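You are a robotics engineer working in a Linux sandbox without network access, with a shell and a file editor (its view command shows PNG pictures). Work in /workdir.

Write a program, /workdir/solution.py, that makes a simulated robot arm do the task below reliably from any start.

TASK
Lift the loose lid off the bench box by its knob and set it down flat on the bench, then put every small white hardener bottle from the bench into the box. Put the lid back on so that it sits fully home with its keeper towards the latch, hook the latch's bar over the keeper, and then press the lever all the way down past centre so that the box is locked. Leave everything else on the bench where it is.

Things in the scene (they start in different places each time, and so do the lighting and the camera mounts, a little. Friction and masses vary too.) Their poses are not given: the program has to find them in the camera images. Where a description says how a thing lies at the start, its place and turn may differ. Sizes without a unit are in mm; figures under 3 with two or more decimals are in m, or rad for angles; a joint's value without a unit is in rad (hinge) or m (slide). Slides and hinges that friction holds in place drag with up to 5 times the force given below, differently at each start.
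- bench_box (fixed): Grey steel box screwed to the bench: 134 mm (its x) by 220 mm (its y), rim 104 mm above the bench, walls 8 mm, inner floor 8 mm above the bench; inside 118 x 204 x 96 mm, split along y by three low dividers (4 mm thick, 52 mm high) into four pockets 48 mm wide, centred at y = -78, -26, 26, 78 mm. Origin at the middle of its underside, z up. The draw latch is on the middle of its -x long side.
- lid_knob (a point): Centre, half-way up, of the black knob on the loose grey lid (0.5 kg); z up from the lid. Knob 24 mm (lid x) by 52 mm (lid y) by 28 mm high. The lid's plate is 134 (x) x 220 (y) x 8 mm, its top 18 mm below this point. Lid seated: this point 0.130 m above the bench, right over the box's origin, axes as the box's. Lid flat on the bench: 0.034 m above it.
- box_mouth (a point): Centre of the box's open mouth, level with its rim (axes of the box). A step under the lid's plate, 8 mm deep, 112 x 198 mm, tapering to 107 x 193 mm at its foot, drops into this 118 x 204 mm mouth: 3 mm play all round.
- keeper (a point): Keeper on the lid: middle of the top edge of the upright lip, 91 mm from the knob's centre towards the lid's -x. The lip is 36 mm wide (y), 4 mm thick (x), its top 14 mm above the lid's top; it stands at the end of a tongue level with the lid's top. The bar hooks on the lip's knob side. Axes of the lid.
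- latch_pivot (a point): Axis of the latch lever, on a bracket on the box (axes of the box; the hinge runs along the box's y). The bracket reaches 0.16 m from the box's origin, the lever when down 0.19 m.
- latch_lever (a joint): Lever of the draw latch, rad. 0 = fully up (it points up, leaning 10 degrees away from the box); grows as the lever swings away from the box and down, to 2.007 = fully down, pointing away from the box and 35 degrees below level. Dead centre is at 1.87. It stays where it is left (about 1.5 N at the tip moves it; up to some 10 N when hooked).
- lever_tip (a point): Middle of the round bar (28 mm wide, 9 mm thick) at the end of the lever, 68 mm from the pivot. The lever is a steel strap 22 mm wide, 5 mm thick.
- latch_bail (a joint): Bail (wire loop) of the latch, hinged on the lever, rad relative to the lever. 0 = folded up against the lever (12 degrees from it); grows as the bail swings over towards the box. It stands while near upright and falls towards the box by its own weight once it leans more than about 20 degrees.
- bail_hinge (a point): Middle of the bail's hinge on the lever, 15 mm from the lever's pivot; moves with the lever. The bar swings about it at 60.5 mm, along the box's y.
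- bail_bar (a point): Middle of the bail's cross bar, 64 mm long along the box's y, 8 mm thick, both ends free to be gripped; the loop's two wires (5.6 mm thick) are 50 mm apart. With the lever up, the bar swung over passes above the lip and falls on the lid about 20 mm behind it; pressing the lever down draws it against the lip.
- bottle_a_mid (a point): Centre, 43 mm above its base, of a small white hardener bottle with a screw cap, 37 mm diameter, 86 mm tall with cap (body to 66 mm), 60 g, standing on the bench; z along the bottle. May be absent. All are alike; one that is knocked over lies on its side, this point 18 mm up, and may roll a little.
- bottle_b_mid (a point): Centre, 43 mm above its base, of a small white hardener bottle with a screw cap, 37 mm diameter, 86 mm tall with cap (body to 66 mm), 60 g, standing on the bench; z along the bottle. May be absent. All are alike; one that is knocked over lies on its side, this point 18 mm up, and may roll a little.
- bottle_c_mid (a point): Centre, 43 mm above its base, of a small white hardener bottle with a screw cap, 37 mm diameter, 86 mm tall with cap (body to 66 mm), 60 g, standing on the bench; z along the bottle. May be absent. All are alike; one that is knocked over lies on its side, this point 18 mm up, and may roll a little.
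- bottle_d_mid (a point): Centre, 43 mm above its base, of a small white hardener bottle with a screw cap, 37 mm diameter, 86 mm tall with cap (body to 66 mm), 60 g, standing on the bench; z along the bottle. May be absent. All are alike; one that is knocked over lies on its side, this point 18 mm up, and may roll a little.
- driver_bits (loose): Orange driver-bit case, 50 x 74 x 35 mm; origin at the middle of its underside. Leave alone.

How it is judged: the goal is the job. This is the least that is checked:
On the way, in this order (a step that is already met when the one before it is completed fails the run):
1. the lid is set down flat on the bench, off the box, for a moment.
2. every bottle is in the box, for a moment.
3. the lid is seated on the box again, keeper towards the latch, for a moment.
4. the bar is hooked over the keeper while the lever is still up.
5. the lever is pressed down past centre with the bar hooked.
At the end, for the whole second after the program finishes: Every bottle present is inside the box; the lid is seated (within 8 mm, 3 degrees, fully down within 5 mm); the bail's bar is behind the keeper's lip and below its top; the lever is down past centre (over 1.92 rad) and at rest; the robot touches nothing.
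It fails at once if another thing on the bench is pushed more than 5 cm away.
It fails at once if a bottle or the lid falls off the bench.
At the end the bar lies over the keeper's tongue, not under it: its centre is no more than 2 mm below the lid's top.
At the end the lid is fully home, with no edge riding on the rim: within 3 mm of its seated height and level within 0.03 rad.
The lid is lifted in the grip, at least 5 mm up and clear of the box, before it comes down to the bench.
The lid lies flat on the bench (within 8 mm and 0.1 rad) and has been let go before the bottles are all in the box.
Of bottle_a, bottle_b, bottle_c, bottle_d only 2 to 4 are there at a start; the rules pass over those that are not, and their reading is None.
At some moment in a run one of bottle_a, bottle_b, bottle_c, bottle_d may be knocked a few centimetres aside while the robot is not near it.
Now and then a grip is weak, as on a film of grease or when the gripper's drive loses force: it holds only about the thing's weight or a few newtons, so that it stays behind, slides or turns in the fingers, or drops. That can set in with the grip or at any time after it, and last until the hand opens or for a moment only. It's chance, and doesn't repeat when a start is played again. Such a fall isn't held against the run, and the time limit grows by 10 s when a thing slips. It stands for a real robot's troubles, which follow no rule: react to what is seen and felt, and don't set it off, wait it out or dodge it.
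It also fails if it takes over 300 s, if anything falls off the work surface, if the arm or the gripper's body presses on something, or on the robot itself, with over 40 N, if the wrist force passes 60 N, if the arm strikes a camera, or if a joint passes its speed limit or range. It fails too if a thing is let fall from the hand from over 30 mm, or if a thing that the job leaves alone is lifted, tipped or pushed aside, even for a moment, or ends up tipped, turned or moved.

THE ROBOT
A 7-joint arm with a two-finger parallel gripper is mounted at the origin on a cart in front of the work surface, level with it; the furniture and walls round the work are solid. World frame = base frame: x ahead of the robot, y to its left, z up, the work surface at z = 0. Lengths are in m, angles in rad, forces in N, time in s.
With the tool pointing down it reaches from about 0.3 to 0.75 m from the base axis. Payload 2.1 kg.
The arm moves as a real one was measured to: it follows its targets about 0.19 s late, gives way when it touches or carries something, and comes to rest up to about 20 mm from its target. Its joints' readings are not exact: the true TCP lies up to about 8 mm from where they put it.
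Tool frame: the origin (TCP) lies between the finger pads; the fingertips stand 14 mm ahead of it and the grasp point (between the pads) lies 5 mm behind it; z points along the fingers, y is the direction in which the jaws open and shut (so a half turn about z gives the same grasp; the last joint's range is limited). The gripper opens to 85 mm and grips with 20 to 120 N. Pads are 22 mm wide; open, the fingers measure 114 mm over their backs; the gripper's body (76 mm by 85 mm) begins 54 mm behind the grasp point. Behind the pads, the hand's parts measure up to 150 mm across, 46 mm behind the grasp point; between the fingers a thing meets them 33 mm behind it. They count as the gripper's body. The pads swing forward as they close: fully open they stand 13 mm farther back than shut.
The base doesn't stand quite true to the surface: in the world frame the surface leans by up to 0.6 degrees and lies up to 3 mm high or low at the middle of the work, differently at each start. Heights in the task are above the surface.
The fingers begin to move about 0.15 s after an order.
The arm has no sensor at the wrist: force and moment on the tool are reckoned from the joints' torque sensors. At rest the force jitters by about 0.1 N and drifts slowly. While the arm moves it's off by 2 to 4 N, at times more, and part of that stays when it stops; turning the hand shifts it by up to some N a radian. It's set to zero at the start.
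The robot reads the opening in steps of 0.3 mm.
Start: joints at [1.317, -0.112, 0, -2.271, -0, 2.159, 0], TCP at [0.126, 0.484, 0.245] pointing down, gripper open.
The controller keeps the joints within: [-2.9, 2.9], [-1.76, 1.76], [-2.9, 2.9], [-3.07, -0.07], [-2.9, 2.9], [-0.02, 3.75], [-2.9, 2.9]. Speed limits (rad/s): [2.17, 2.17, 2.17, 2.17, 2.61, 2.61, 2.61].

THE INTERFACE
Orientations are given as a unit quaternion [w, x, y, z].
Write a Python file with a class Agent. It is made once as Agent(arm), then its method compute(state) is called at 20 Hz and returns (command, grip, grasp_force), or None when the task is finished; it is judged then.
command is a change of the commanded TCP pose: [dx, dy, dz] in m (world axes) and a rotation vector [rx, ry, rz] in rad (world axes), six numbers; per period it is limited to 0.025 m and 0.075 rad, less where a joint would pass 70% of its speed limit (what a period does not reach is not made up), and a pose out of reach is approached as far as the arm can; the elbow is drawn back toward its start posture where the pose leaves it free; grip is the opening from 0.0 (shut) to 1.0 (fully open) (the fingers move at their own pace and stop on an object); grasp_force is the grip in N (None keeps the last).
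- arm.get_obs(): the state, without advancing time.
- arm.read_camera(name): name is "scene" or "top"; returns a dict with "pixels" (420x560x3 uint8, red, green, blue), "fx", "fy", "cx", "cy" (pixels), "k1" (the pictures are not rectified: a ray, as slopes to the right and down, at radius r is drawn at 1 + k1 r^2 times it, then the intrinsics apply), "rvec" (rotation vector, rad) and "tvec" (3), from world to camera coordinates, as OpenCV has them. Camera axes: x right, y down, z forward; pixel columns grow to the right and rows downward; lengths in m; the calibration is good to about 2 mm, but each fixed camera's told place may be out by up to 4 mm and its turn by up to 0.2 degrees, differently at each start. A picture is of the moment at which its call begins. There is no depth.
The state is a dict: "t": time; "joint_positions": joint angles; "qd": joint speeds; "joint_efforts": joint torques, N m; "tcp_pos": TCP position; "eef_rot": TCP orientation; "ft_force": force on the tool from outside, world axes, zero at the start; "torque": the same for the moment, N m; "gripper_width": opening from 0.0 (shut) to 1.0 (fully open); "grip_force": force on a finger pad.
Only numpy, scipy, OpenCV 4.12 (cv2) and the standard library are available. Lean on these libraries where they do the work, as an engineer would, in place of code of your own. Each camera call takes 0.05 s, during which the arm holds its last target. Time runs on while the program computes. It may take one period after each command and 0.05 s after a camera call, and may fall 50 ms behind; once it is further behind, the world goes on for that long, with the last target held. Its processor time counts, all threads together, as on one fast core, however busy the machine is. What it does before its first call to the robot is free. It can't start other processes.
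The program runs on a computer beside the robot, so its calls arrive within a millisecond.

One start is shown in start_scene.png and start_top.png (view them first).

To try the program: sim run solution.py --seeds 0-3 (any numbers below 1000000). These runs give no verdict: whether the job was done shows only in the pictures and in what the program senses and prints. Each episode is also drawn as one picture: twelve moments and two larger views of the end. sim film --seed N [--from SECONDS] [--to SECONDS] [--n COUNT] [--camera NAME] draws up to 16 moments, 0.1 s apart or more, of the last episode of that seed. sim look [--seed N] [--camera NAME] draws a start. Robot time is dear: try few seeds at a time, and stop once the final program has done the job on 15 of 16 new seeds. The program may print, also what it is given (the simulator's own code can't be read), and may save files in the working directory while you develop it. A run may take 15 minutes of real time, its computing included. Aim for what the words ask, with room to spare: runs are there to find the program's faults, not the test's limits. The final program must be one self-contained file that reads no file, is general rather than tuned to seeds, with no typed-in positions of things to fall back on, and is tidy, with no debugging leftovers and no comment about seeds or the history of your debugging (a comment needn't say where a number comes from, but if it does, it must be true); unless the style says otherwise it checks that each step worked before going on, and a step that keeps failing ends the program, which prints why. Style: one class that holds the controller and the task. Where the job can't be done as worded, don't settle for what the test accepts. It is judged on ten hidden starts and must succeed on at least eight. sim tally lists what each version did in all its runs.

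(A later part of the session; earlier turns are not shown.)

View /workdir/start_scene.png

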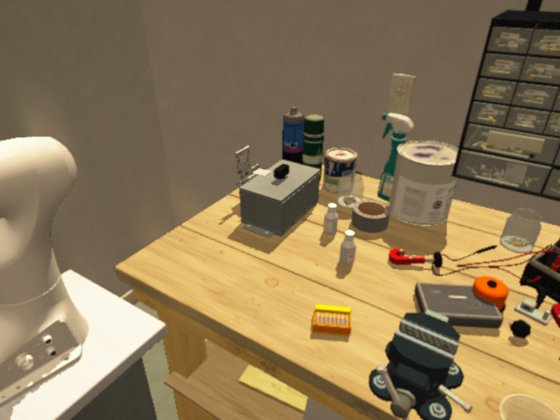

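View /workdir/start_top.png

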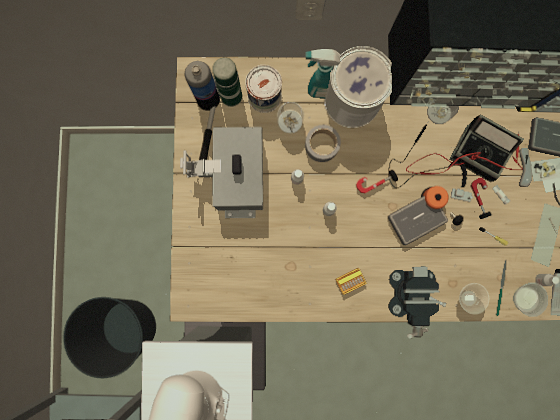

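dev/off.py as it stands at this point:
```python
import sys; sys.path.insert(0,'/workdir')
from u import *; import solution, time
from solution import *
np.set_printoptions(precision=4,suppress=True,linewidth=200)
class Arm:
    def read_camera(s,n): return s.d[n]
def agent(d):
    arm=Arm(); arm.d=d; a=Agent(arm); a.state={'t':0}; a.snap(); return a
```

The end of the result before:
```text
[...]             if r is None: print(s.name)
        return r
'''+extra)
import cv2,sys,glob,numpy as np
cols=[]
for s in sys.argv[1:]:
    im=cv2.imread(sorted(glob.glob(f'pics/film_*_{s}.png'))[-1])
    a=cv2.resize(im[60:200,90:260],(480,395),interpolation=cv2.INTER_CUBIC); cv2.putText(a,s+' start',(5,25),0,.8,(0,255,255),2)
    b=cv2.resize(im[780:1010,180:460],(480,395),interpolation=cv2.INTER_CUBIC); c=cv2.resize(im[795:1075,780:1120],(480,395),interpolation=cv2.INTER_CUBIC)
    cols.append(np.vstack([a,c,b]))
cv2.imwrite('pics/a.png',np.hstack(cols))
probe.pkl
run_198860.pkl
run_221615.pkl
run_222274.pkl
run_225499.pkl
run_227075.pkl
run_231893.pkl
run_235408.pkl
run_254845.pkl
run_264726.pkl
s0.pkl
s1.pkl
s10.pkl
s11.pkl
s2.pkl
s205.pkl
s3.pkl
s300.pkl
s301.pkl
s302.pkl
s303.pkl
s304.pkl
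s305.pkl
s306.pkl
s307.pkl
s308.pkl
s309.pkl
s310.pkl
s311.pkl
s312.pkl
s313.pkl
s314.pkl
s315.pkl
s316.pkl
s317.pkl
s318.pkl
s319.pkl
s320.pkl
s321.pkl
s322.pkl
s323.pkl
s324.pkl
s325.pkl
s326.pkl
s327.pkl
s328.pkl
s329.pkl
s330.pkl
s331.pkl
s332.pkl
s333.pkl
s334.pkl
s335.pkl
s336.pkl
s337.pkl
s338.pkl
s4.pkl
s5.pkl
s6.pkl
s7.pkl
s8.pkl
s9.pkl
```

```bash
cd /workdir && sed -n 308,735p solution.py
```

```bash
cd /workdir && cat > dev/t8.py <<'E'
from off import *
ims=[]
for i in (205,307,335,316,0):
    d=load(i); a=agent(d)
    lid=a.find_seated_lid(); 
    c=a.project(a.top,lid[:3]).astype(int); c2=a.project(a.scene,lid[:3]).astype(int)
    t=d['top']['pixels'][...,::-1]; s=d['scene']['pixels'][...,::-1]
    t=cv2.resize(t[100:330,170:400],(690,690),interpolation=cv2.INTER_CUBIC)
    s=cv2.resize(s[90:370,140:420],(690,690),interpolation=cv2.INTER_CUBIC)
    ims.append(np.vstack([t,s]))
cv2.imwrite('pics/a.png',np.hstack(ims[:3]))
E
python3 dev/t8.py
```

View /workdir/pics/a.png

```text

    def recover(self, stray, obstacles):
        """Take a fallen bottle (pose of its middle, yaw towards its cap) to a free place and stand it up.

        One taken out of the box is only laid down, since the way it sits in the fingers is not known.
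        """
        on_bench = stray[2] < DIVIDER_Z
        axis = np.array([np.cos(stray[3]), np.sin(stray[3]), 0])
        yaw = self.wrist_yaw(stray[3], stray)
        options = list(product((-0.008, -0.025, 0.008), (0, 0.18, -0.18, 0.35, -0.35)))
        poses = np.array([np.r_[stray[:3] + along * axis, yaw, lean * axis[:2]] for along, lean in options])
        gaps = self.hand_gap(poses, BODY_OPENING, obstacles)
        best = np.argmax(np.minimum(gaps, 0.01) - 0.0002 * np.arange(len(options)))
        if on_bench and gaps[best] < 0.001:
            yield from self.roll_clear(stray, obstacles)
            return
        spot = self.choose_standing_place(stray, obstacles)
        spot[3] = self.wrist_yaw(spot[3], spot)
        grasp, self.grip = poses[best], BODY_OPENING / STROKE
        yield from self.travel(np.r_[grasp[:3] + 0.05 * self.body_rot(grasp).apply(UP), grasp[3:]])
        yield from self.settle(0.002)
        yield from self.feel(grasp[:3], 0.0, force=5)
        yield from self.jaws(0, 60)
        height = 0.05 + (LATCH_TOP_Z if self.in_box_frame(stray[:3])[0] < -BOX_HALF[0] else RIM_Z + 0.01)
        lying = False
        if self.width < 2 * BOTTLE_RADIUS + 0.005 and (yield from self.lift(height)):
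            axis = Rotation.from_euler("z", spot[3] - yaw).apply(axis)
            rest = spot[:3] + options[best][0] * axis
            yield from self.move(np.r_[rest[:2], height, spot[3:]], until=self.empty_handed)
            short = yield from self.set_down(rest)
            lying = on_bench and short is not None and short < 0.008
        if lying:
            yield from self.stand_up(np.r_[spot[:2], self.pos[2]], axis)
        else:
            yield from self.release(BODY_OPENING)

    def stand_up(self, middle, axis):
        """Grip a lying bottle with the hand leaning 45 degrees one way, and lean it 45 degrees the other."""
        lean, yaw = np.pi / 4 * np.cross(UP, axis)[:2], self.ref[3]
        yield from self.jaws(0.062)
        yield from self.move(middle + 0.008 * UP)
        yield from self.move(np.r_[middle + 0.008 * UP, yaw, lean], turn_speed=0.5)
        yield from self.move(middle + 0.002 * UP, guard=True)
        yield from self.settle(0.0015)
        yield from self.jaws(0, 60)
        if (yield from self.lift(0.075)):
            yield from self.move(np.r_[self.ref[:4], -lean], turn_speed=0.6, until=self.empty_handed)
            yield from self.settle(0.0015)
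            yield from self.set_down(np.r_[middle[:2], BOTTLE_HEIGHT / 2])
        yield from self.release(0.07)

    def roll_clear(self, stray, obstacles):
        """Roll a lying bottle out from beside something with the shut fingertips."""
        self.say("no room to grip the fallen bottle; rolling it clear")
        axis = np.array([np.cos(stray[3]), np.sin(stray[3]), 0])
        touch = stray[:3] - 0.012 * axis + (BOTTLE_RADIUS + self.tip_lead(0)) * UP
        ways = np.array([1, -1])[:, None] * np.cross(UP, axis)
        poses = np.array([np.r_[touch, self.wrist_yaw(stray[3] + np.pi / 2, stray), 0.2 * np.cross(UP, way)[:2]]
                          for way in ways])
        best = np.argmax(self.hand_gap(poses + np.pad(0.04 * ways, ((0, 0), (0, 3))), 0, obstacles))
        self.grip = 0.0
        yield from self.travel(np.r_[touch + 0.03 * self.body_rot(poses[best]).apply(UP), poses[best, 3:]])
        yield from self.settle(0.002)
        if (yield from self.feel(touch, 0.008, force=4)) is not None:
            yield from self.move(self.ref[:3] - 0.007 * UP, speed=0.015, free=UP)
            yield from self.move(self.ref[:3] + 0.026 * ways[best] - 0.002 * UP, speed=0.025, free=UP)
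            yield from self.move(self.ref[:3] + 0.008 * ways[best] + 0.035 * UP)

    # ------------------------------------------------------------------- latch
    def swing_bail(self):
        """With the fingers either side of the lever, push the bar's ends over and down behind the lip."""
        opening = 0.040
        self.grip, lead = opening / STROKE, self.tip_lead(opening)
        yield from self.travel(np.r_[self.on_box(-0.178, 0, 0.150 + lead), self.latch_yaw(), 0, 0])
        yield from self.settle(0.0015)
        yield from self.move(self.on_box(-0.105, 0, 0.148 + lead), speed=0.04)
        yield from self.move(self.on_box(-0.078, 0, 0.131 + lead), speed=0.03)
        yield from self.wait(0.4)

    def tip_lever(self):
        """Push the lever outwards, the fingertips' edge following its strap, until it can be pressed from above."""
        self.grip, lead = 0.0, self.tip_lead(0)
        yaw = self.latch_yaw()
        yield from self.travel(np.r_[self.on_box(-0.108, 0, 0.142 + lead), yaw, 0, 0])
        yield from self.settle(0.002)
        for angle in np.radians(np.linspace(0, 72, 50)):
            edge = LATCH_PIVOT + 0.053 * np.array([-np.sin(angle), 0, np.cos(angle)])
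            yield self.step(np.r_[self.on_box(*(edge + [0.013, 0, lead + 0.002])), yaw, 0, 0])
        yield from self.wait(0.4)
        yield from self.move(self.ref[:3] + 0.025 * UP)

    def press_lever(self):
        """Press the lever's end until it stops; True if that is at the height of its lower stop."""
        lead = self.tip_lead(0)
        yield from self.move(self.on_box(-0.184, 0, 0.135 + lead))
        yield from self.settle(0.002)
        short = yield from self.feel(self.on_box(-0.184, 0, 0.058 + lead), 0.015, force=26, speed=0.03)
        if short is None:
            return False
        self.say(f"the lever stops {1000 * short:.1f} mm from its lowest height")
        return short < 0.004

    # ---------------------------------------------------------------- gripping
    @property
    def width(self):
        return self.state["gripper_width"] * STROKE

    @staticmethod
    def tip_lead(opening):
        """How far the fingertips stand ahead of the TCP."""
        return 0.014 - 0.013 * (opening / STROKE) ** 2

    def empty_handed(self):
        return self.grip == 0 and self.width < 0.012

    def grip_is_weak(self):
        return self.empty_handed() or max(self.pad_forces) < 0.4 * self.grip_force

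    def jaws(self, opening, force=None):
        self.grip, self.grip_force = opening / STROKE, force or self.grip_force
        widths = []
        while len(widths) < 40 and (len(widths) < 8 or np.ptp(widths[-3:]) > 0.0004):
            yield self.step(self.ref, servo=False)
            widths.append(self.width)

    def square_up(self, yaw, opening):
        """Centre the thing with a light squeeze across the coming grip, then turn the hand to `yaw`."""
        yield from self.jaws(0, 20)
        missed = self.empty_handed()
        yield from self.jaws(opening)
        if missed:
            self.say("there is nothing between the fingers")
            return False
        yield from self.move(np.r_[self.ref[:3], yaw, self.ref[4:]])
        yield from self.settle(0.0015)
        return True

    def lift(self, z):
        """Lift what is held; if the grip gives on the way, put it back and return False."""
        start = self.ref[:3]
        if (yield from self.move(np.r_[start[:2], max(z, start[2] + 0.02)], until=self.grip_is_weak)):
            return True
        self.say("the grip does not hold")
        self.relax()
        yield from self.wait(0.4, servo=False)
        self.relax()
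        yield from self.set_down(start, force=8)
        return False

    def set_down(self, goal, force=5.0):
        """Lower what is held until it rests; returns as `feel` does, None too if it has been lost."""
        if self.pos[2] < goal[2] + 0.002:
            return self.pos[2] - goal[2]
        return (yield from self.feel(goal, 0.012, force, speed=0.07, until=self.empty_handed))

    def release(self, opening):
        if self.empty_handed():
            self.say("the hand is empty")
        yield from self.wait(0.15, servo=False)
        yield from self.jaws(opening)
        if self.ref[4:].any():
            yield from self.move(self.ref[:3] + 0.07 * self.body_rot(self.ref).apply(UP))

    # ------------------------------------------------------------------ motion
    @property
    def pos(self):
        return np.asarray(self.state["tcp_pos"]) - self.shift

    def step(self, pose, servo=True, free=None):
        """The command for one period. A PI term removes the arm's sag and friction error, except along `free`."""
        if servo:
            due = self.past[0]
            error = due[:3] - self.pos
            if free is not None:
                error -= free * (error @ free)
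            error = np.r_[error, (self.tool_rot(due) * self.rot.inv()).as_rotvec()]
            self.bias = np.clip(self.bias + SERVO_I * error + SERVO_P * (error - self.error), -BIAS_LIMIT, BIAS_LIMIT)
            self.error = error
        self.ref = np.array(pose, float)
        self.past.append(self.ref)
        move = self.ref[:3] + self.shift + self.bias[:3] - self.sent_pos
        turn = (Rotation.from_rotvec(self.bias[3:]) * self.tool_rot(self.ref) * self.sent_rot.inv()).as_rotvec()
        move *= min(1, 0.024 / (np.linalg.norm(move) + 1e-9))
        turn *= min(1, 0.074 / (np.linalg.norm(turn) + 1e-9))
        self.sent_pos = self.sent_pos + move
        self.sent_rot = Rotation.from_rotvec(turn) * self.sent_rot
        return np.r_[move, turn]

    def wait(self, seconds, servo=True):
        for _ in range(round(seconds / DT)):
            yield self.step(self.ref, servo)

    def move(self, goal, via=None, speed=0.27, turn_speed=0.9, until=None, guard=False, free=None):
        """Move to a position or pose, bending towards `via`; False if cut short by `until` or a guarded contact."""
        start, goal = self.ref, np.r_[goal, self.ref[len(goal):]]
        a = np.linspace(0, 1, 40)[:, None]
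        path = (start + a * (goal - start) if via is None
                else (1 - a) ** 3 * start + 3 * a * (1 - a) * via + a ** 3 * goal)
        lengths, turns = (np.linalg.norm(part, axis=1) for part in np.hsplit(np.diff(path, axis=0), 2))
        times = np.r_[0, np.cumsum(np.maximum(lengths / speed, turns / turn_speed) + 1e-9)]
        seconds = max(0.3, times[-1], 2.8 * np.sqrt(lengths.sum()))
        way, rest = (goal - start)[:3] / (lengths.sum() + 1e-9), np.mean(self.forces, axis=0)
        for s in np.linspace(0, 1, round(seconds / DT) + 1)[1:]:
            if until and until():
                return False
            if guard and self.resistance(rest, way) > 8:
                self.relax()
                return False
            time = times[-1] * s * s * (3 - 2 * s)
            yield self.step([np.interp(time, times, column) for column in path.T], free=free)
        return True

    def settle(self, tolerance, seconds=1.8):
        calm = 0
        for _ in range(round(seconds / DT)):
            yield self.step(self.ref)
            turn = (self.tool_rot(self.ref) * self.rot.inv()).magnitude()
            calm = calm + 1 if np.linalg.norm(self.ref[:3] - self.pos) < tolerance and turn < 8 * tolerance else 0
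            if calm >= 3:
                return

    def rise(self, z=TRAVEL_Z):
        if self.ref[2] < z:
            yield from self.move(np.r_[self.ref[:2], z])

    def travel(self, pose, cruise=TRAVEL_Z):
        """Up to the cruising height, across, and down to a pose."""
        yield from self.rise(cruise)
        yield from self.move(np.r_[pose[:2], max(pose[2], cruise), pose[3:]])
        if pose[2] < cruise and not (yield from self.move(pose, guard=True)):
            self.say("something is in the hand's way")

    def relax(self):
        """Take the place where the hand stands as the target."""
        self.ref = np.r_[self.pos, self.ref[3:]]
        self.past.extend([self.ref] * LAG_STEPS)

    def resistance(self, rest, way):
        return (rest - (self.forces[-1] + self.forces[-2]) / 2) @ way

    def feel(self, goal, beyond, force=6.0, speed=0.05, until=None):
        """Move to `goal` and up to `beyond` past it; return how far short of it contact was made, or None."""
        start, rest = self.ref, np.mean(self.forces, axis=0)
        length = np.linalg.norm(goal - start[:3])
        way = (goal - start[:3]) / length
        gone = pace = 0.0
        while (short := (goal - self.pos) @ way) > -beyond and gone < length + beyond + 0.06 and not (until and until()):
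            if self.resistance(rest, way) > force:
                yield from self.wait(0.15, servo=False)
                self.relax()
                return (goal - self.pos) @ way
            pace = min(pace + 0.01, speed, max(0.02, 2 * (short - 0.01)))
            gone += pace * DT
            yield self.step(start + np.r_[way * gone, 0, 0, 0], free=way)
        self.relax()
        return None

    # ---------------------------------------------------------------- geometry
    @staticmethod
    def wrap(angle):
        return (angle + np.pi) % (2 * np.pi) - np.pi

    @staticmethod
    def body_rot(poses):
        poses = np.asarray(poses)
        return Rotation.from_rotvec(poses[..., [4, 5, 3]] * [1, 1, 0]) * Rotation.from_rotvec(poses[..., 3:4] * UP)

    def tool_rot(self, pose):
        return self.body_rot(pose) * Rotation.from_rotvec([np.pi, 0, 0])

    def place(self, poses, points):
        """A body's points in the world, for one pose or several."""
        matrices = np.swapaxes(self.body_rot(poses).as_matrix(), -1, -2)
        return np.asarray(points) @ matrices + np.asarray(poses)[..., None, :3]

    def on_box(self, x, y, z):
        return self.place(self.box, [[x, y, z]])[0]

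    def in_box_frame(self, points):
        return self.body_rot(self.box).inv().apply(points - self.box[:3])

    def pocket_of(self, point):
        return POCKETS_Y[np.argmin(np.abs(POCKETS_Y - self.in_box_frame(point)[1]))]

    def wrist_yaw(self, yaw, *places):
        """Of the two hand yaws that give the same grasp, the one that keeps the last joint nearer its middle."""
        bearing = np.mean([np.arctan2(place[1], place[0]) for place in places])
        return bearing + self.wrap(2 * (yaw - bearing)) / 2

    @staticmethod
    def quarter_turn(yaw, place):
        return yaw + np.copysign(np.pi / 2, np.arctan2(place[1], place[0]) - yaw)

    def box_yaw(self):
        """Hand yaw with the jaws along the box's x."""
        return self.wrist_yaw(self.box[3] + np.pi / 2, self.box)

    def latch_yaw(self):
        """Hand yaw with the jaws along the box's y."""
        return self.wrist_yaw(self.box[3], self.box)

    @staticmethod
    def ring(radius, z, count=16):
        angle = np.arange(count) * 2 * np.pi / count
        return np.c_[radius * np.cos(angle), radius * np.sin(angle), np.full(count, z)]

    @staticmethod
    def outline(half, z, latch_gap=0.036):
        """Points round a rectangle and their outward normals, leaving out the stretch at the latch."""
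        points, normals = [], []
        for axis, side in product((0, 1), (-1, 1)):
            for along in np.linspace(-1, 1, 20) * (half[1 - axis] - 0.004):
                if (axis, side) != (0, -1) or abs(along) >= latch_gap:
                    points.append(np.r_[np.roll([side * half[axis], along], axis), z])
                    normals.append(side * np.eye(3)[axis])
        return np.array(points), np.array(normals)

    def bottle_shape(self):
        return np.r_[self.ring(BOTTLE_RADIUS, 0), self.ring(BOTTLE_RADIUS, 0.06), self.ring(CAP_RADIUS, BOTTLE_HEIGHT)]

    # -------------------------------------------------------------- free space
    def bench_grid(self, cell=0.004):
        x, y = np.meshgrid(np.arange(0.1, 0.9, cell), np.arange(-0.8, 0.5, cell), indexing="ij")
        return np.dstack([x, y, np.zeros_like(x)])

    def free_room(self, cell=0.004):
        """Points of the bench and each one's distance to anything that is not bare wood."""
        points = self.bench_grid(cell)
        taken = self.sample(self.top, "bare", points) < 0.5
        aside = self.sample(self.scene, "warmth", points)
        taken = ndimage.binary_opening(taken | (aside < np.median(aside[~taken]) - 0.2), np.ones((2, 2)))
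        return points, (ndimage.distance_transform_edt(~taken) * cell).astype(np.float32)

    def choose_lid_place(self, bottles, cell=0.004):
        points, room = self.free_room(cell)
        for bottle in bottles:
            room = np.minimum(room, np.linalg.norm(points - bottle, axis=-1) - 0.08).astype(np.float32)
        radius = np.linalg.norm(points, axis=-1)
        local = self.in_box_frame(points.reshape(-1, 3)).reshape(points.shape)
        cost = (0.03 * np.linalg.norm(local, axis=-1) + 0.05 * np.maximum(0, -local[..., 0])
                + ((radius < 0.33) | (radius > 0.68)))
        options = []
        for turn in np.radians(np.arange(-105, 106, 15)):
            yaw = self.box[3] + turn
            corners = self.place([0, 0, 0, yaw, 0, 0], np.pad(LID_SHAPE, ((0, 0), (0, 1))))[:, 1::-1] / cell + 35
            gap = cv2.erode(room, cv2.fillPoly(np.zeros((71, 71), np.uint8), [np.round(corners).astype(np.int32)], 1))
            merit = np.minimum(gap, 0.035) - cost - 0.003 * abs(turn)
            best = np.unravel_index(np.argmax(merit), merit.shape)
            options.append((merit[best], gap[best], np.r_[points[best][:2], KNOB_BENCH_Z, yaw, 0, 0]))
        _, gap, pose = max(options, key=lambda option: option[0])
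        if gap < 0.008:
            raise RuntimeError("there is no free place on the bench for the lid")
        return pose

    def choose_standing_place(self, stray, obstacles):
        """Pose of the hand over bare bench where it can lean both ways, roughly across the arm's reach."""
        points, room = (grid[::4, ::4] for grid in self.free_room())
        radius = np.linalg.norm(points, axis=-1)
        usable = (room > 0.045) & (radius > 0.38) & (radius < 0.62)
        if not usable.any():
            raise RuntimeError("there is no free place on the bench to stand a bottle up")
        poses = np.array([np.r_[point[:2], BOTTLE_RADIUS, np.arctan2(point[1], point[0]) + np.pi / 2 + turn, 0, 0]
                          for point in points[usable] for turn in (-0.6, -0.3, 0, 0.3, 0.6)])
        lean = np.pi / 4 * np.c_[np.zeros((len(poses), 4)), -np.sin(poses[:, 3]), np.cos(poses[:, 3])]
        gaps = np.minimum(*(self.hand_gap(poses + side * lean, 0.07, obstacles) for side in (1, -1)))
        merit = (np.minimum(gaps, 0.03) + 0.3 * np.minimum(np.repeat(room[usable], 5), 0.07)
                 - 0.02 * np.linalg.norm(poses[:, :2] - stray[:2], axis=1))
        return poses[np.argmax(merit)]

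    def obstacles(self, bottles):
        """What the hand must keep clear of, as (height, search tree of footprint points)."""
        latch = np.array(list(product(np.arange(-0.165, -0.07, 0.005), np.arange(-0.035, 0.036, 0.005), [0])))
        walls = np.concatenate([self.outline(half, 0, 0)[0] for half in (BOX_HALF, MOUTH_HALF)])
        groups = self.clutter + [(RIM_Z, self.place(self.box, walls)), (LATCH_TOP_Z, self.place(self.box, latch)),
                                 (self.lid[2] - KNOB_OVER_PLATE, self.place(self.lid, walls)),
                                 (self.lid[2] + KNOB_HALF_HEIGHT, self.place(self.lid, self.ring(0.026, 0)))]
        groups += [(bottle[2] + BOTTLE_HEIGHT, bottle + self.ring(BOTTLE_RADIUS, 0)) for bottle in bottles]
        return [(height, cKDTree(points[:, :2])) for height, points in groups if len(points)]

    def hand_gap(self, poses, opening, obstacles):
        """For each hand pose, the least distance from fingers, body and wrist to an obstacle."""
        tip, half = -self.tip_lead(opening), opening / 2
        sections = [(0.011, half + 0.012, tip), (0.011, half + 0.015, tip + 0.03), (0.02, half + 0.033, tip + 0.052),
                    (0.038, 0.043, 0.059), (0.038, 0.043, 0.1)]
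        border = [(a, b) for a, b in product(np.linspace(-1, 1, 5), np.linspace(-1, 1, 13)) if 1 in (abs(a), abs(b))]
        points = [(x * a, y * b, z) for x, y, z in sections for a, b in border]
        points = self.place(poses, np.r_[points, self.ring(0.05, 0.15), self.ring(0.085, 0.21)])
        return np.min([np.hypot(tree.query(points[..., :2], distance_upper_bound=0.1)[0],
                                np.maximum(0, points[..., 2] - height)).min(-1)
                       for height, tree in obstacles], axis=0) - 0.003

    # ----------------------------------------------------------------- cameras
    def picture(self, name):
        view = dict(self.arm.read_camera(name))
        view["R"] = Rotation.from_rotvec(view["rvec"]).as_matrix()
        view["centre"] = np.array([view["cx"], view["cy"]]) + (self.scene_shift if name == "scene" else 0)
        rgb = cv2.GaussianBlur(view["pixels"].astype(np.float32), (0, 0), 0.6)
        # The red-to-blue ratio tells wood from grey and white things, in light or shadow.
        view.update(rgb=rgb, light=rgb.mean(2) + 1, warmth=np.log((rgb[..., 0] + 8) / (rgb[..., 2] + 8)))
        return view

    def snap(self):
        self.top, self.scene = self.picture("top"), self.picture("scene")
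        warmth = self.top["warmth"]
        if self.wood is None:
            wood = np.abs(warmth - np.percentile(warmth, 86)) < 0.06
            self.wood, self.wood_light = np.median(warmth[wood]), np.median(self.top["light"][wood])
        self.top["grey"] = np.float32(warmth < self.wood - 0.13)
        self.top["bare"] = np.float32((warmth > self.wood - 0.07) & (warmth < self.wood + 0.16))

    def look(self):
        yield from self.travel(LOOK_POSE)
        yield from self.wait(0.2)
        self.snap()

    @staticmethod
    def project(view, points):
        local = points @ view["R"].T + view["tvec"]
        slope = local[..., :2] / local[..., 2:]
        slope = slope * (1 + view["k1"] * (slope * slope).sum(-1, keepdims=True))
        return slope * [view["fx"], view["fy"]] + view["centre"]

    def backproject(self, pixels, z):
        """Where the top camera's rays through `pixels` meet the height z."""
        view = self.top
        slopes = (np.asarray(pixels, float) - view["centre"]) / [view["fx"], view["fy"]]
        straight = cv2.undistortPoints(slopes.reshape(-1, 1, 2), np.eye(3), np.array([view["k1"], 0, 0, 0]))
        rays = np.insert(straight.reshape(slopes.shape), 2, 1, axis=-1) @ view["R"]
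```

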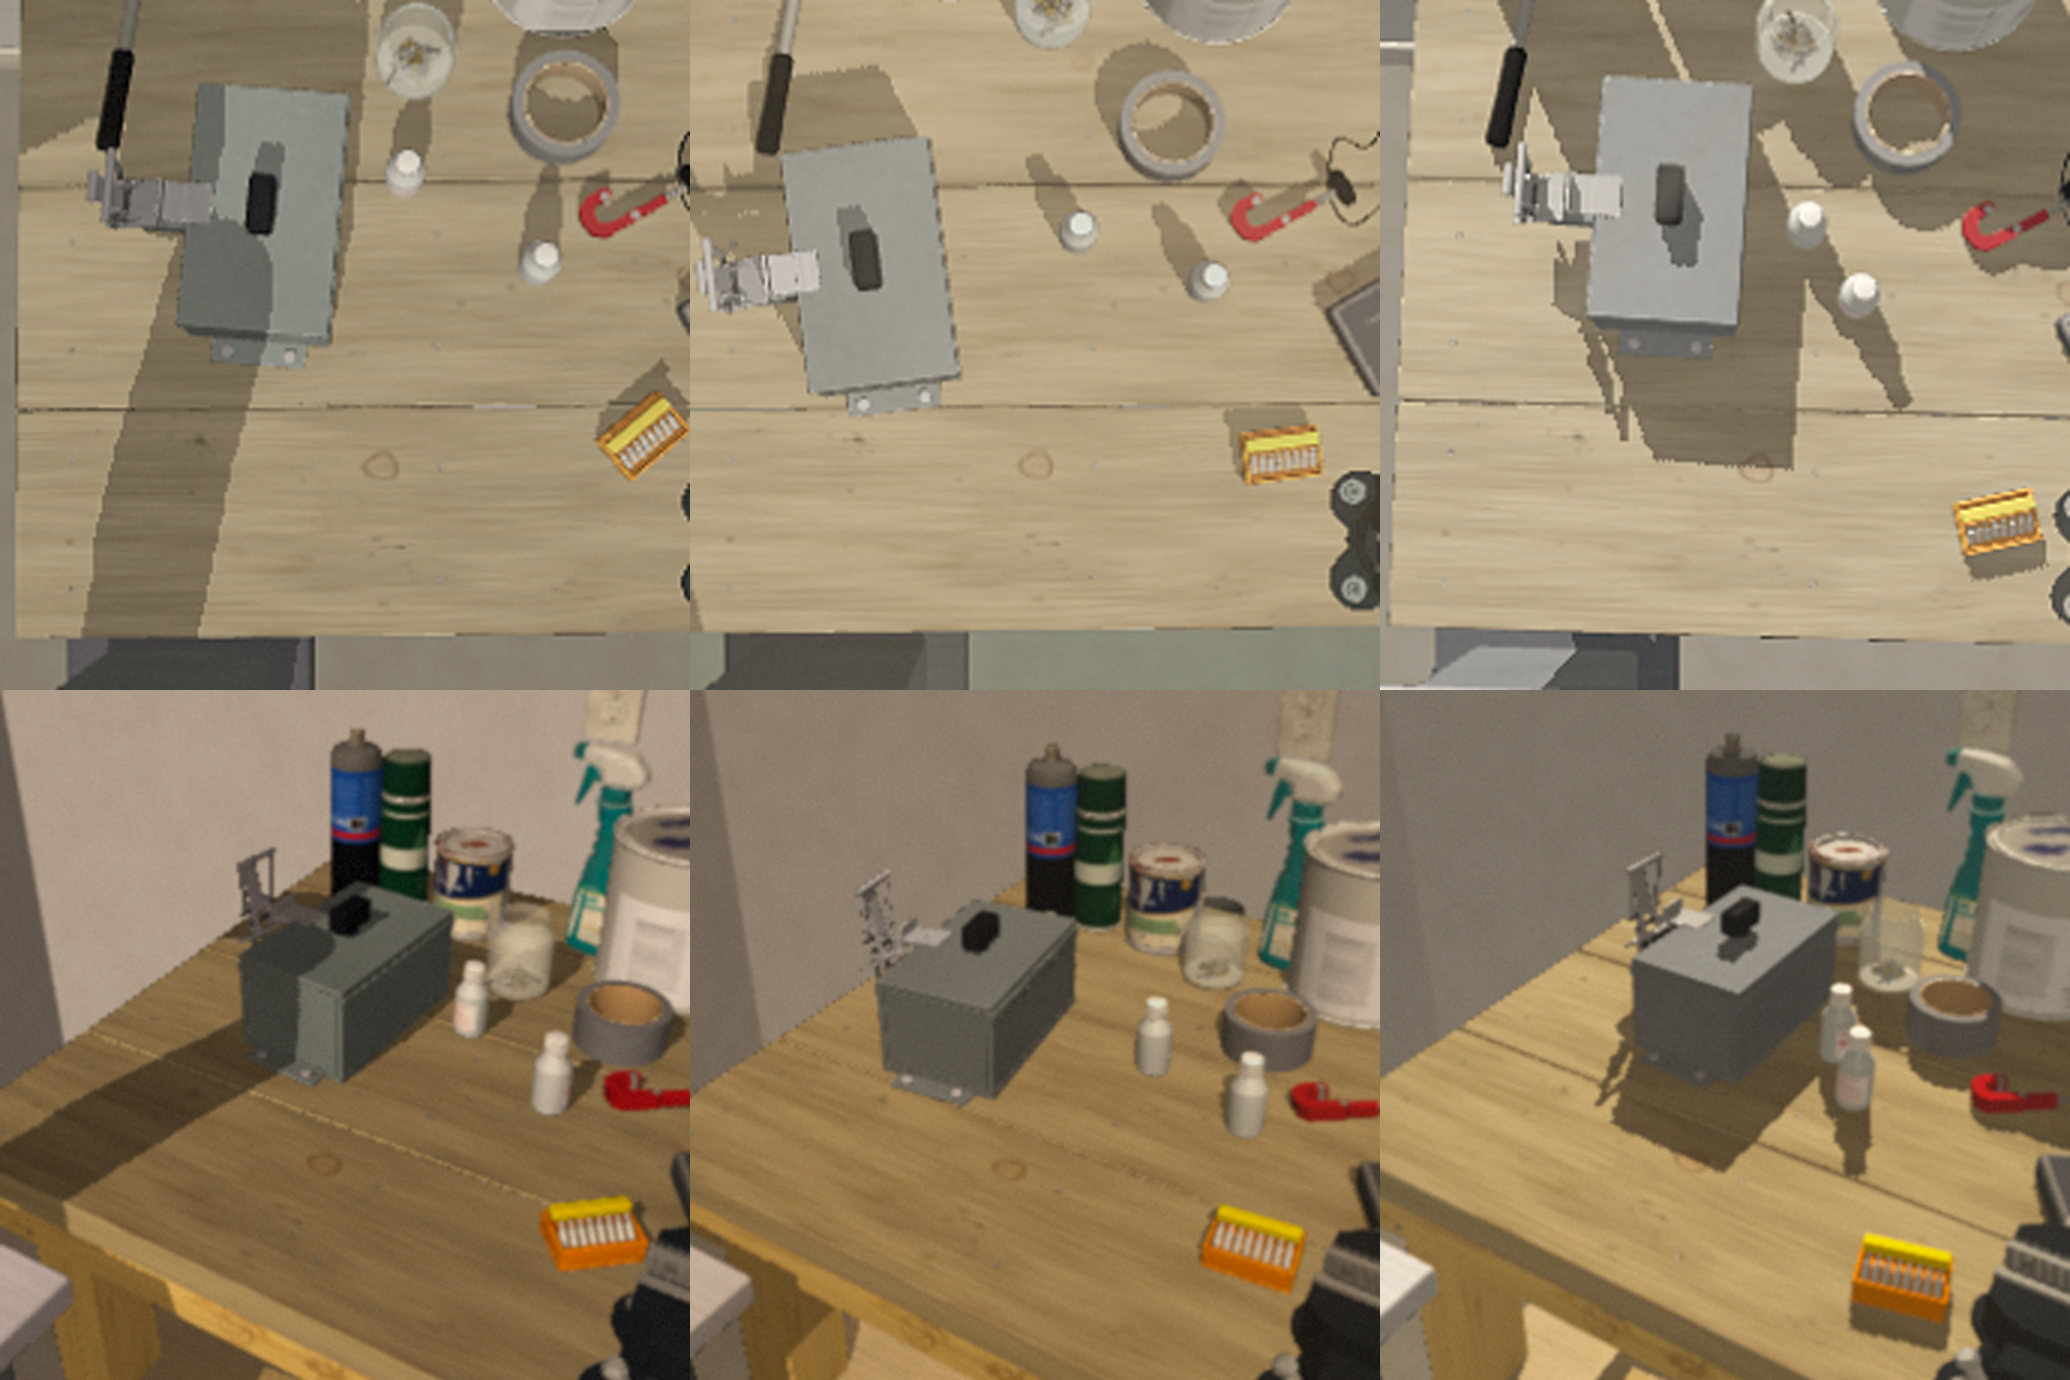

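```bash
cd /workdir && cat > dev/t9.py <<'E'
from off import *
S=[205]+list(range(300,339))+list(range(12))
def feats(self):
    top=self.top; out=[]
    blue = np.log(top["rgb"][..., 2] + 30)
    spot = cv2.GaussianBlur(blue, (0, 0), 2.2) - cv2.GaussianBlur(blue, (0, 0), 4.0)
    pixels = np.argwhere((spot == ndimage.maximum_filter(spot, 7)) & (spot > 0.025))[:, ::-1]
    bases = self.backproject(pixels, BOTTLE_HEIGHT) - BOTTLE_HEIGHT * UP
    over_box = np.all(np.abs(self.in_box_frame(bases)[:, :2]) < BOX_HALF, axis=1)
    radius = np.linalg.norm(bases[:, :2], axis=1)
    other_grey = top["grey"] * ~self.box_mask(1)
    nudges = np.array(list(product(np.linspace(-0.004, 0.004, 17), np.linspace(-0.004, 0.004, 17), [0])))
    ok=(~over_box) & (radius > REACH[0]) & (radius < REACH[1])
    for base,px in zip(bases[ok],pixels[ok]):
        inner, outer = (self.sample(top, "light", (base + nudges)[:, None] + self.ring(r, BOTTLE_HEIGHT)) for r in (0.008, 0.013))
        base = base + nudges[np.argmax((inner - outer).mean(-1))]
        cap_points = base + np.r_[self.ring(0.006, BOTTLE_HEIGHT), self.ring(0.002, BOTTLE_HEIGHT)]
        cap = self.sample(top, "light", cap_points)
        shoulder = self.sample(top, "light", base + self.ring(0.014, BOTTLE_HEIGHT)) / cap.mean()
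        side = self.sample(self.scene, "light", base + np.outer([0.02, 0.03, 0.04, 0.06], UP))
        crown = self.sample(self.scene, "light", base + self.ring(0.004, BOTTLE_HEIGHT))
        sw=self.sample(self.scene,'warmth',base+np.outer([0.01,0.02,0.03,0.04,0.05,0.06,0.07,0.08],UP))
        sl=self.sample(self.scene,'light',base+np.outer([0.01,0.02,0.03,0.04,0.05,0.06,0.07,0.08],UP))
        g=self.bench_grid(0.01); bare=self.sample(top,'bare',g)>.5
        ww=np.median(self.sample(self.scene,'warmth',g)[bare]); wl=np.median(self.sample(self.scene,'light',g)[bare])
        out.append([base[0],base[1],spot[px[1],px[0]],cap.min()/self.wood_light,np.percentile(shoulder,80),np.median(shoulder),self.sample(top, "grey", base + self.ring(0.013, 0.05)).mean(),self.sample(top, other_grey, base + self.ring(0.028, 0.04)).mean(),crown.mean()/side.min(),(ww-sw).min(),sl.min()/wl,crown.mean()/wl])
    return np.array(out)
R=[]
for i in S:
    a=agent(load(i)); lid=a.find_seated_lid(); a.box=lid*[1,1,0,1,1,1]; a.align_scene_camera(lid)
    B=a.standing_bottles()
    for f in feats(a):
        R.append(np.r_[i,any(np.linalg.norm(b[:2]-f[:2])<.01 for b in B),f])
R=np.array(R); np.save('data/R.npy',R)
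np.set_printoptions(precision=2,threshold=100000)
print('seed ok x y spot cap sh80 shmed grey ring crown warm sidel crownl')
P=R[R[:,1]==1]; print(len(P)); print(np.percentile(P,[0,2,10,50,90,98,100],axis=0))
N=R[(R[:,1]==0)&(R[:,8]>.8)&(R[:,9]<.45)&(R[:,5]>.6)]; print(N)
E
python3 dev/t9.py
```

```text
seed ok x y spot cap sh80 shmed grey ring crown warm sidel crownl
156
[[  0.     1.     0.39  -0.49   0.12   1.16   0.67   0.6    0.98   0.     1.11   0.09   0.54   1.25]
 [  0.1    1.     0.41  -0.48   0.13   1.16   0.7    0.63   1.     0.     1.22   0.16   0.57   1.34]
 [  5.     1.     0.45  -0.45   0.15   1.22   0.72   0.67   1.     0.     1.57   0.22   0.64   1.41]
 [311.5    1.     0.53  -0.37   0.17   1.32   0.76   0.72   1.     0.     1.92   0.33   0.79   1.57]
 [331.5    1.     0.62  -0.29   0.18   1.39   0.81   0.76   1.     0.     2.34   0.37   1.04   1.72]
 [336.9    1.     0.64  -0.28   0.21   1.41   0.83   0.77   1.     0.     2.47   0.39   1.45   1.82]
 [338.     1.     0.65  -0.26   0.24   1.42   0.85   0.78   1.     0.     2.69   0.4    1.61   1.82]]
[[205.     0.     0.65  -0.3    0.17   1.4    0.86   0.64   1.     0.     0.91   0.38   1.81   1.66]
 [205.     0.     0.62  -0.09   0.05   0.89   1.     0.93   1.     0.37   1.11   0.5    0.54   0.61]
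 [205.     0.     0.6   -0.08   0.05   0.88   1.01   0.87   0.84   0.31   1.01   0.5    0.56   0.57]
 [205.     0.     0.56  -0.42   0.16   1.41   0.86   0.67   1.     0.     1.     0.39   1.75   1.76]
 [205.     0.     0.25  -0.56   0.21   0.78   0.52   0.51   0.92   0.44   3.7   -0.01   0.27   0.99]
 [300.     0.     0.55  -0.09   0.08   0.99   1.03   0.82   0.81   0.38   2.23   0.47   0.37   0.92]
 [300.     0.     0.25  -0.56   0.18   0.76   0.64   0.62   0.86   0.29   1.71  -0.03   0.34   1.01]
 [301.     0.     0.57  -0.07   0.09   1.08   1.02   0.75   0.97   0.31   2.2    0.43   0.5    1.1 ]
 [301.     0.     0.25  -0.56   0.22   0.78   0.55   0.51   0.93   0.4    2.83  -0.02   0.38   1.08]
 [302.     0.     0.62  -0.05   0.09   1.1    1.     0.84   0.95   0.37   2.44   0.56   0.41   1.01]
 [303.     0.     0.61  -0.02   0.07   0.67   1.11   1.04   0.85   0.38   0.84   0.06   0.57   0.6 ]
 [303.     0.     0.6   -0.09   0.08   1.24   1.     0.85   1.     0.4    1.16   0.5    0.37   0.97]
 [303.     0.     0.58  -0.09   0.11   1.22   0.99   0.81   0.91   0.32   2.78   0.5    0.36   0.99]
 [303.     0.     0.26  -0.56   0.22   0.69   0.55   0.53   0.91   0.4    1.43  -0.03   0.37   1.01]
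 [304.     0.     0.62  -0.07   0.06   1.28   1.     0.83   1.     0.38   1.7    0.48   0.48   0.89]
 [304.     0.     0.6   -0.07   0.09   1.27   1.     0.84   1.     0.33   1.89   0.48   0.48   0.9 ]
 [304.     0.     0.25  -0.55   0.19   0.81   0.56   0.55   0.82   0.41   2.32  -0.03   0.35   1.  ]
 [305.     0.     0.61  -0.08   0.11   1.2    0.98   0.82   1.     0.36   2.26   0.45   0.41   0.93]
 [305.     0.     0.25  -0.55   0.22   0.66   0.52   0.5    0.9    0.4    1.47  -0.04   0.32   1.03]
 [306.     0.     0.58  -0.07   0.07   1.29   0.98   0.85   1.     0.38   2.18   0.5    0.41   0.97]
 [306.     0.     0.56  -0.07   0.1    1.3    1.     0.85   1.     0.31   2.47   0.49   0.39   0.96]
 [306.     0.     0.26  -0.56   0.19   0.77   0.58   0.56   0.86   0.38   2.32  -0.04   0.24   1.01]
 [307.     0.     0.56  -0.03   0.08   1.15   1.     0.86   0.97   0.36   1.19   0.48   0.72   0.89]
 [307.     0.     0.56   0.04   0.08   0.97   0.95   0.91   0.88   0.45   1.19   0.38   0.69   0.84]
 [307.     0.     0.55  -0.43   0.16   1.35   0.79   0.7    1.     0.     1.04   0.39   1.25   1.32]
 [307.     0.     0.54  -0.03   0.07   1.2    1.     0.84   0.85   0.31   1.23   0.47   0.73   0.89]
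 [307.     0.     0.44  -0.16   0.07   0.86   0.93   0.91   0.84   0.12   1.02   0.46   0.72   0.73]
 [307.     0.     0.43  -0.1    0.07   0.86   0.91   0.88   0.86   0.07   1.05   0.46   0.7    0.73]
 [307.     0.     0.26  -0.55   0.18   0.74   0.61   0.6    0.8    0.36   1.14  -0.03   0.38   1.02]
 [308.     0.     0.59  -0.09   0.07   1.2    1.     0.82   1.     0.37   1.88   0.49   0.46   0.98]
 [308.     0.     0.25  -0.56   0.23   0.65   0.53   0.48   0.91   0.41   2.62  -0.04   0.24   1.  ]
 [309.     0.     0.57  -0.06   0.07   1.     1.01   0.8    0.87   0.31   1.81   0.48   0.52   0.94]
 [309.     0.     0.26  -0.56   0.23   0.73   0.55   0.52   0.96   0.43   2.12  -0.04   0.25   1.  ]
 [310.     0.     0.62  -0.01   0.11   0.96   1.06   0.73   1.     0.43   1.26   0.52   0.7    0.98]
 [310.     0.     0.6   -0.02   0.09   1.24   0.99   0.86   0.97   0.33   1.39   0.52   0.68   0.94]
 [310.     0.     0.25  -0.56   0.22   0.7    0.56   0.54   0.84   0.38   1.53  -0.02   0.59   1.04]
 [311.     0.     0.6   -0.07   0.08   0.99   1.03   0.8    1.     0.44   1.15   0.41   0.56   0.8 ]
 [311.     0.     0.58  -0.08   0.09   1.05   1.02   0.88   0.9    0.38   1.83   0.4    0.51   0.96]
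 [311.     0.     0.26  -0.56   0.2    0.74   0.58   0.56   0.84   0.38   2.72  -0.03   0.35   0.99]
 [312.     0.     0.65  -0.05   0.09   1.23   0.98   0.78   0.99   0.34   2.39   0.51   0.4    1.06]
 [312.     0.     0.25  -0.56   0.22   0.73   0.54   0.51   0.91   0.39   4.18  -0.01   0.24   1.02]
 [313.     0.     0.62  -0.1    0.06   1.21   0.99   0.85   1.     0.4    1.96   0.48   0.46   1.  ]
 [313.     0.     0.26  -0.55   0.22   0.69   0.53   0.51   0.88   0.4    1.21  -0.03   0.38   0.98]
 [314.     0.     0.61  -0.08   0.11   1.33   0.99   0.85   1.     0.38   2.26   0.49   0.41   0.94]
 [314.     0.     0.25  -0.56   0.2    0.81   0.59   0.56   0.85   0.4    1.43  -0.03   0.38   1.  ]
 [315.     0.     0.55   0.04   0.07   0.9    1.05   0.99   0.86   0.37   0.75   0.32   0.38   0.42]
 [315.     0.     0.54  -0.04   0.07   0.98   1.02   0.77   0.84   0.27   2.77   0.52   0.35   0.97]
 [315.     0.     0.43  -0.16   0.09   1.     0.94   0.83   0.87   0.13   1.     0.44   0.34   0.35]
 [315.     0.     0.25  -0.56   0.21   0.7    0.57   0.55   0.98   0.38   4.42  -0.01   0.23   1.  ]
 [316.     0.     0.61  -0.02   0.08   0.71   1.14   0.93   0.94   0.38   1.29   0.39   0.49   0.63]
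 [316.     0.     0.6   -0.08   0.07   0.96   1.02   0.9    1.     0.39   0.96   0.54   0.95   0.96]
 [316.     0.     0.58  -0.09   0.03   1.09   1.01   0.96   0.98   0.38   1.06   0.54   0.93   1.  ]
 [316.     0.     0.25  -0.56   0.21   0.74   0.57   0.54   0.86   0.38   2.34  -0.02   0.34   1.  ]
 [317.     0.     0.62  -0.1    0.07   1.23   0.96   0.82   1.     0.35   2.07   0.42   0.36   0.98]
 [317.     0.     0.26  -0.56   0.18   0.68   0.63   0.61   0.84   0.38   3.26  -0.03   0.28   1.01]
 [318.     0.     0.66  -0.09   0.09   1.2    0.99   0.83   0.99   0.33   2.79   0.43   0.33   0.97]
 [319.     0.     0.64  -0.04   0.08   1.1    1.     0.8    1.     0.34   2.03   0.39   0.45   0.91]
 [319.     0.     0.25  -0.55   0.23   0.7    0.52   0.5    0.91   0.4    3.47  -0.04   0.26   1.01]
 [320.     0.     0.61  -0.08   0.07   1.17   1.01   0.85   1.     0.34   2.     0.48   0.42   0.87]
 [320.     0.     0.59  -0.08   0.11   1.1    1.     0.81   0.81   0.33   2.24   0.49   0.4    0.89]
 [320.     0.     0.25  -0.56   0.23   0.68   0.54   0.51   0.94   0.41   4.56  -0.02   0.22   1.  ]
 [321.     0.     0.63  -0.07   0.07   1.26   0.98   0.9    1.     0.4    1.86   0.5    0.52   1.01]
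 [321.     0.     0.61  -0.07   0.08   1.2    1.     0.81   0.98   0.33   2.03   0.51   0.51   1.04]
 [321.     0.     0.25  -0.56   0.23   0.67   0.52   0.5    0.91   0.39   1.76  -0.02   0.32   0.99]
 [322.     0.     0.62  -0.1    0.06   1.16   1.     0.89   0.98   0.34   2.66   0.49   0.35   0.92]
 [322.     0.     0.25  -0.56   0.22   0.64   0.55   0.54   0.92   0.42   4.34  -0.02   0.23   1.  ]
 [323.     0.     0.61  -0.06   0.1    0.99   1.02   0.76   0.97   0.38   2.33   0.44   0.45   1.05]
 [323.     0.     0.26  -0.56   0.23   0.75   0.52   0.49   0.85   0.38   4.1   -0.01   0.25   1.  ]
 [324.     0.     0.67  -0.05   0.08   1.16   0.99   0.91   1.     0.38   1.98   0.46   0.41   0.96]
 [324.     0.     0.65  -0.05   0.1    1.13   1.     0.79   0.96   0.34   2.42   0.45   0.4    0.98]
 [325.     0.     0.54  -0.05   0.09   1.22   1.     0.87   0.94   0.33   2.07   0.49   0.5    1.04]
 [325.     0.     0.25  -0.56   0.19   0.77   0.57   0.54   0.82   0.39   3.    -0.02   0.33   1.  ]
 [326.     0.     0.54  -0.07   0.07   1.24   1.     0.83   1.     0.38   1.86   0.51   0.47   0.98]
 [326.     0.     0.54  -0.     0.06   0.82   1.02   0.91   0.95   0.4    0.91   0.22   0.53   0.56]
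 [326.     0.     0.52  -0.07   0.08   0.96   1.     0.8    0.8    0.35   2.12   0.51   0.46   0.99]
 [326.     0.     0.52  -0.01   0.06   0.69   1.04   0.87   0.82   0.34   0.59  -0.     0.58   0.54]
 [326.     0.     0.41  -0.15   0.07   0.9    0.94   0.9    0.83   0.12   0.99   0.49   0.47   0.47]
 [326.     0.     0.25  -0.55   0.23   0.72   0.54   0.51   0.96   0.41   1.72  -0.02   0.3    1.  ]
 [327.     0.     0.6   -0.05   0.06   0.78   1.01   0.94   0.82   0.38   1.07   0.1    0.64   0.8 ]
 [327.     0.     0.56  -0.11   0.11   1.28   1.     0.83   0.89   0.31   2.65   0.44   0.36   1.09]
 [327.     0.     0.25  -0.56   0.23   0.73   0.53   0.51   0.91   0.4    3.75   0.01   0.26   0.97]
 [328.     0.     0.67  -0.09   0.06   1.13   0.96   0.89   1.     0.41   1.91   0.53   0.56   1.08]
 [328.     0.     0.67  -0.02   0.07   0.73   1.01   0.91   0.95   0.45   2.86   0.06   0.2    0.58]
 [328.     0.     0.25  -0.56   0.24   0.71   0.52   0.49   0.92   0.38   4.25  -0.01   0.23   0.99]
 [329.     0.     0.55  -0.11   0.09   1.13   1.     0.88   1.     0.38   1.27   0.55   0.62   0.96]
 [329.     0.     0.54  -0.04   0.08   0.88   0.97   0.83   0.92   0.38   1.25   0.07   0.54   0.67]
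 [329.     0.     0.52  -0.11   0.07   0.99   1.02   0.88   0.81   0.37   1.65   0.54   0.55   0.91]
 [329.     0.     0.42  -0.22   0.03   0.91   1.01   0.96   0.81   0.24   0.99   0.51   0.55   0.55]
 [329.     0.     0.42  -0.18   0.05   0.83   0.98   0.96   0.84   0.1    1.03   0.44   0.55   0.57]
 [329.     0.     0.25  -0.56   0.21   0.77   0.62   0.59   0.84   0.36   3.06  -0.01   0.34   1.04]
 [330.     0.     0.59  -0.02   0.07   1.24   0.97   0.83   1.     0.31   1.21   0.42   0.43   1.02]
 [330.     0.     0.57  -0.02   0.1    1.19   0.98   0.8    0.87   0.28   2.38   0.41   0.42   1.02]
 [330.     0.     0.26  -0.56   0.23   0.71   0.51   0.5    0.96   0.39   1.91  -0.03   0.35   1.01]
 [331.     0.     0.63  -0.08   0.08   1.33   0.99   0.8    1.     0.37   1.23   0.42   0.53   0.89]
 [331.     0.     0.62  -0.08   0.11   1.32   1.     0.76   0.99   0.27   1.65   0.41   0.54   0.89]
 [331.     0.     0.25  -0.56   0.22   0.79   0.53   0.5    0.95   0.39   2.83  -0.03   0.27   1.  ]
 [332.     0.     0.56  -0.05   0.06   1.28   0.99   0.84   0.98   0.37   1.45   0.48   0.41   0.94]
 [332.     0.     0.54  -0.05   0.08   1.27   1.     0.86   0.93   0.35   2.36   0.49   0.4    0.96]
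 [332.     0.     0.26  -0.56   0.17   0.67   0.63   0.6    0.87   0.39   3.74  -0.01   0.23   1.01]
 [333.     0.     0.63  -0.07   0.07   0.93   0.99   0.82   0.96   0.34   1.99   0.5    0.47   0.93]
 [333.     0.     0.35  -0.64   0.12   0.97   1.     0.69   0.98   0.42   0.93   0.35   0.25   0.25]
 [333.     0.     0.25  -0.56   0.17   0.8    0.64   0.61   0.83   0.22   4.04  -0.02   0.25   1.03]
 [334.     0.     0.6   -0.05   0.07   1.06   0.99   0.87   1.     0.39   1.01   0.56   0.45   0.97]
 [334.     0.     0.58  -0.05   0.09   1.07   0.94   0.85   0.9    0.33   2.32   0.56   0.43   0.99]
 [334.     0.     0.26  -0.56   0.17   0.73   0.62   0.61   0.9    0.33   4.04  -0.02   0.25   1.05]
 [335.     0.     0.73  -0.19   0.05   0.73   1.01   0.96   0.8    0.     2.2    0.43   0.47   1.03]
 [335.     0.     0.64  -0.04   0.07   0.76   1.1    0.81   0.93   0.38   1.12   0.13   0.44   0.76]
 [335.     0.     0.63  -0.11   0.08   1.12   1.01   0.82   1.     0.37   1.84   0.42   0.5    1.  ]
 [335.     0.     0.61  -0.11   0.07   1.14   1.     0.79   0.99   0.3    2.01   0.42   0.5    1.01]
 [336.     0.     0.64  -0.1    0.06   1.17   0.98   0.9    1.     0.31   1.92   0.5    0.42   0.98]
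 [336.     0.     0.25  -0.56   0.22   0.65   0.53   0.51   0.91   0.42   2.98  -0.02   0.25   1.02]
 [337.     0.     0.58  -0.07   0.12   1.28   0.99   0.9    1.     0.31   2.54   0.47   0.36   0.92]
 [337.     0.     0.26  -0.56   0.2    0.67   0.61   0.59   0.87   0.38   4.06  -0.02   0.24   0.99]
 [338.     0.     0.63   0.     0.05   0.73   1.08   0.99   0.83   0.42   0.67   0.03   0.52   0.53]
 [338.     0.     0.63  -0.08   0.08   1.16   0.98   0.81   1.     0.36   2.08   0.49   0.52   1.08]
 [338.     0.     0.6   -0.08   0.07   0.97   1.     0.8    0.82   0.27   1.98   0.49   0.55   1.09]
 [338.     0.     0.49  -0.13   0.09   0.98   0.98   0.92   0.81   0.07   1.     0.43   0.54   0.55]
 [338.     0.     0.49  -0.16   0.07   1.03   1.     0.97   0.82   0.18   1.02   0.48   0.54   0.56]
 [338.     0.     0.25  -0.56   0.2    0.72   0.58   0.55   0.89   0.39   2.25  -0.02   0.25   1.01]
 [  0.     0.     0.57  -0.08   0.1    1.29   0.97   0.81   0.98   0.31   1.72   0.44   0.6    1.07]
 [  0.     0.     0.44  -0.15   0.06   1.1    1.     0.91   0.84   0.25   1.01   0.4    0.54   0.55]
 [  0.     0.     0.26  -0.56   0.22   0.79   0.54   0.52   0.97   0.4    1.34  -0.03   0.38   1.  ]
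 [  1.     0.     0.61  -0.02   0.06   1.09   1.     0.91   1.     0.38   2.05   0.55   0.45   0.93]
 [  1.     0.     0.59  -0.02   0.09   1.09   0.99   0.88   0.98   0.33   2.09   0.54   0.44   0.92]
 [  1.     0.     0.25  -0.55   0.22   0.75   0.52   0.51   0.86   0.38   1.68  -0.     0.38   1.  ]
 [  2.     0.     0.57  -0.1    0.1    1.18   0.98   0.74   0.96   0.26   1.87   0.5    0.5    1.04]
 [  2.     0.     0.26  -0.56   0.22   0.76   0.52   0.5    0.9    0.38   1.75  -0.02   0.26   1.01]
 [  3.     0.     0.6   -0.11   0.06   1.22   1.01   0.88   1.     0.43   2.06   0.46   0.42   0.96]
 [  3.     0.     0.25  -0.56   0.24   0.83   0.53   0.52   0.88   0.41   3.61  -0.01   0.26   1.  ]
 [  4.     0.     0.63   0.01   0.07   0.81   1.03   0.99   0.83   0.43   0.8    0.08   0.48   0.55]
 [  4.     0.     0.6   -0.07   0.08   0.96   1.02   0.76   0.86   0.31   2.23   0.46   0.48   1.08]
 [  4.     0.     0.48  -0.13   0.09   0.93   1.     0.89   0.81   0.25   1.02   0.43   0.46   0.47]
 [  4.     0.     0.25  -0.56   0.22   0.63   0.55   0.5    0.91   0.38   3.34  -0.03   0.31   1.04]
 [  5.     0.     0.68  -0.05   0.12   1.02   1.04   0.89   0.83   0.38   1.79   0.47   0.32   0.94]
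 [  5.     0.     0.66  -0.05   0.1    1.17   0.98   0.77   1.     0.38   3.08   0.47   0.3    0.91]
 [  5.     0.     0.25  -0.56   0.21   0.62   0.56   0.49   0.92   0.39   2.19  -0.05   0.23   0.99]
 [  6.     0.     0.6    0.02   0.09   1.     0.96   0.91   0.8    0.37   0.82   0.02   0.55   0.63]
 [  6.     0.     0.6   -0.07   0.07   1.24   1.     0.86   1.     0.37   1.04   0.46   0.55   1.  ]
 [  6.     0.     0.58  -0.07   0.09   1.22   0.99   0.85   0.97   0.38   1.93   0.46   0.51   1.  ]
 [  6.     0.     0.26  -0.56   0.17   0.65   0.61   0.59   0.84   0.29   3.77  -0.01   0.27   1.01]
 [  7.     0.     0.62  -0.08   0.09   1.15   0.99   0.79   1.     0.35   2.79   0.39   0.36   1.  ]
 [  7.     0.     0.26  -0.56   0.22   0.65   0.53   0.5    0.88   0.38   1.22  -0.03   0.29   1.04]
 [  8.     0.     0.61  -0.02   0.08   1.19   1.     0.85   1.     0.38   2.04   0.47   0.46   0.93]
 [  8.     0.     0.59  -0.02   0.11   1.19   1.     0.83   0.96   0.32   2.11   0.45   0.44   0.94]
 [  8.     0.     0.25  -0.56   0.22   0.62   0.55   0.52   0.86   0.38   3.3   -0.02   0.3    1.  ]
 [  9.     0.     0.61  -0.11   0.07   1.21   1.     0.85   1.     0.38   2.32   0.48   0.37   0.97]
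 [  9.     0.     0.59  -0.12   0.1    1.12   1.     0.85   0.98   0.33   2.67   0.48   0.37   0.98]
 [  9.     0.     0.26  -0.56   0.22   0.66   0.52   0.51   0.96   0.4    3.34  -0.03   0.25   1.02]
 [ 10.     0.     0.63  -0.07   0.07   1.15   0.98   0.86   1.     0.34   1.6    0.44   0.57   0.91]
 [ 10.     0.     0.26  -0.56   0.21   0.79   0.61   0.59   0.84   0.38   2.57  -0.04   0.28   0.98]
 [ 11.     0.     0.71  -0.25   0.07   0.98   1.     0.88   0.91   0.     1.09   0.53   0.48   0.52]
 [ 11.     0.     0.62  -0.11   0.08   1.26   1.     0.88   1.     0.29   2.01   0.55   0.51   1.02]
 [ 11.     0.     0.25  -0.56   0.23   0.81   0.52   0.5    0.94   0.4    3.41  -0.02   0.25   1.  ]]
```

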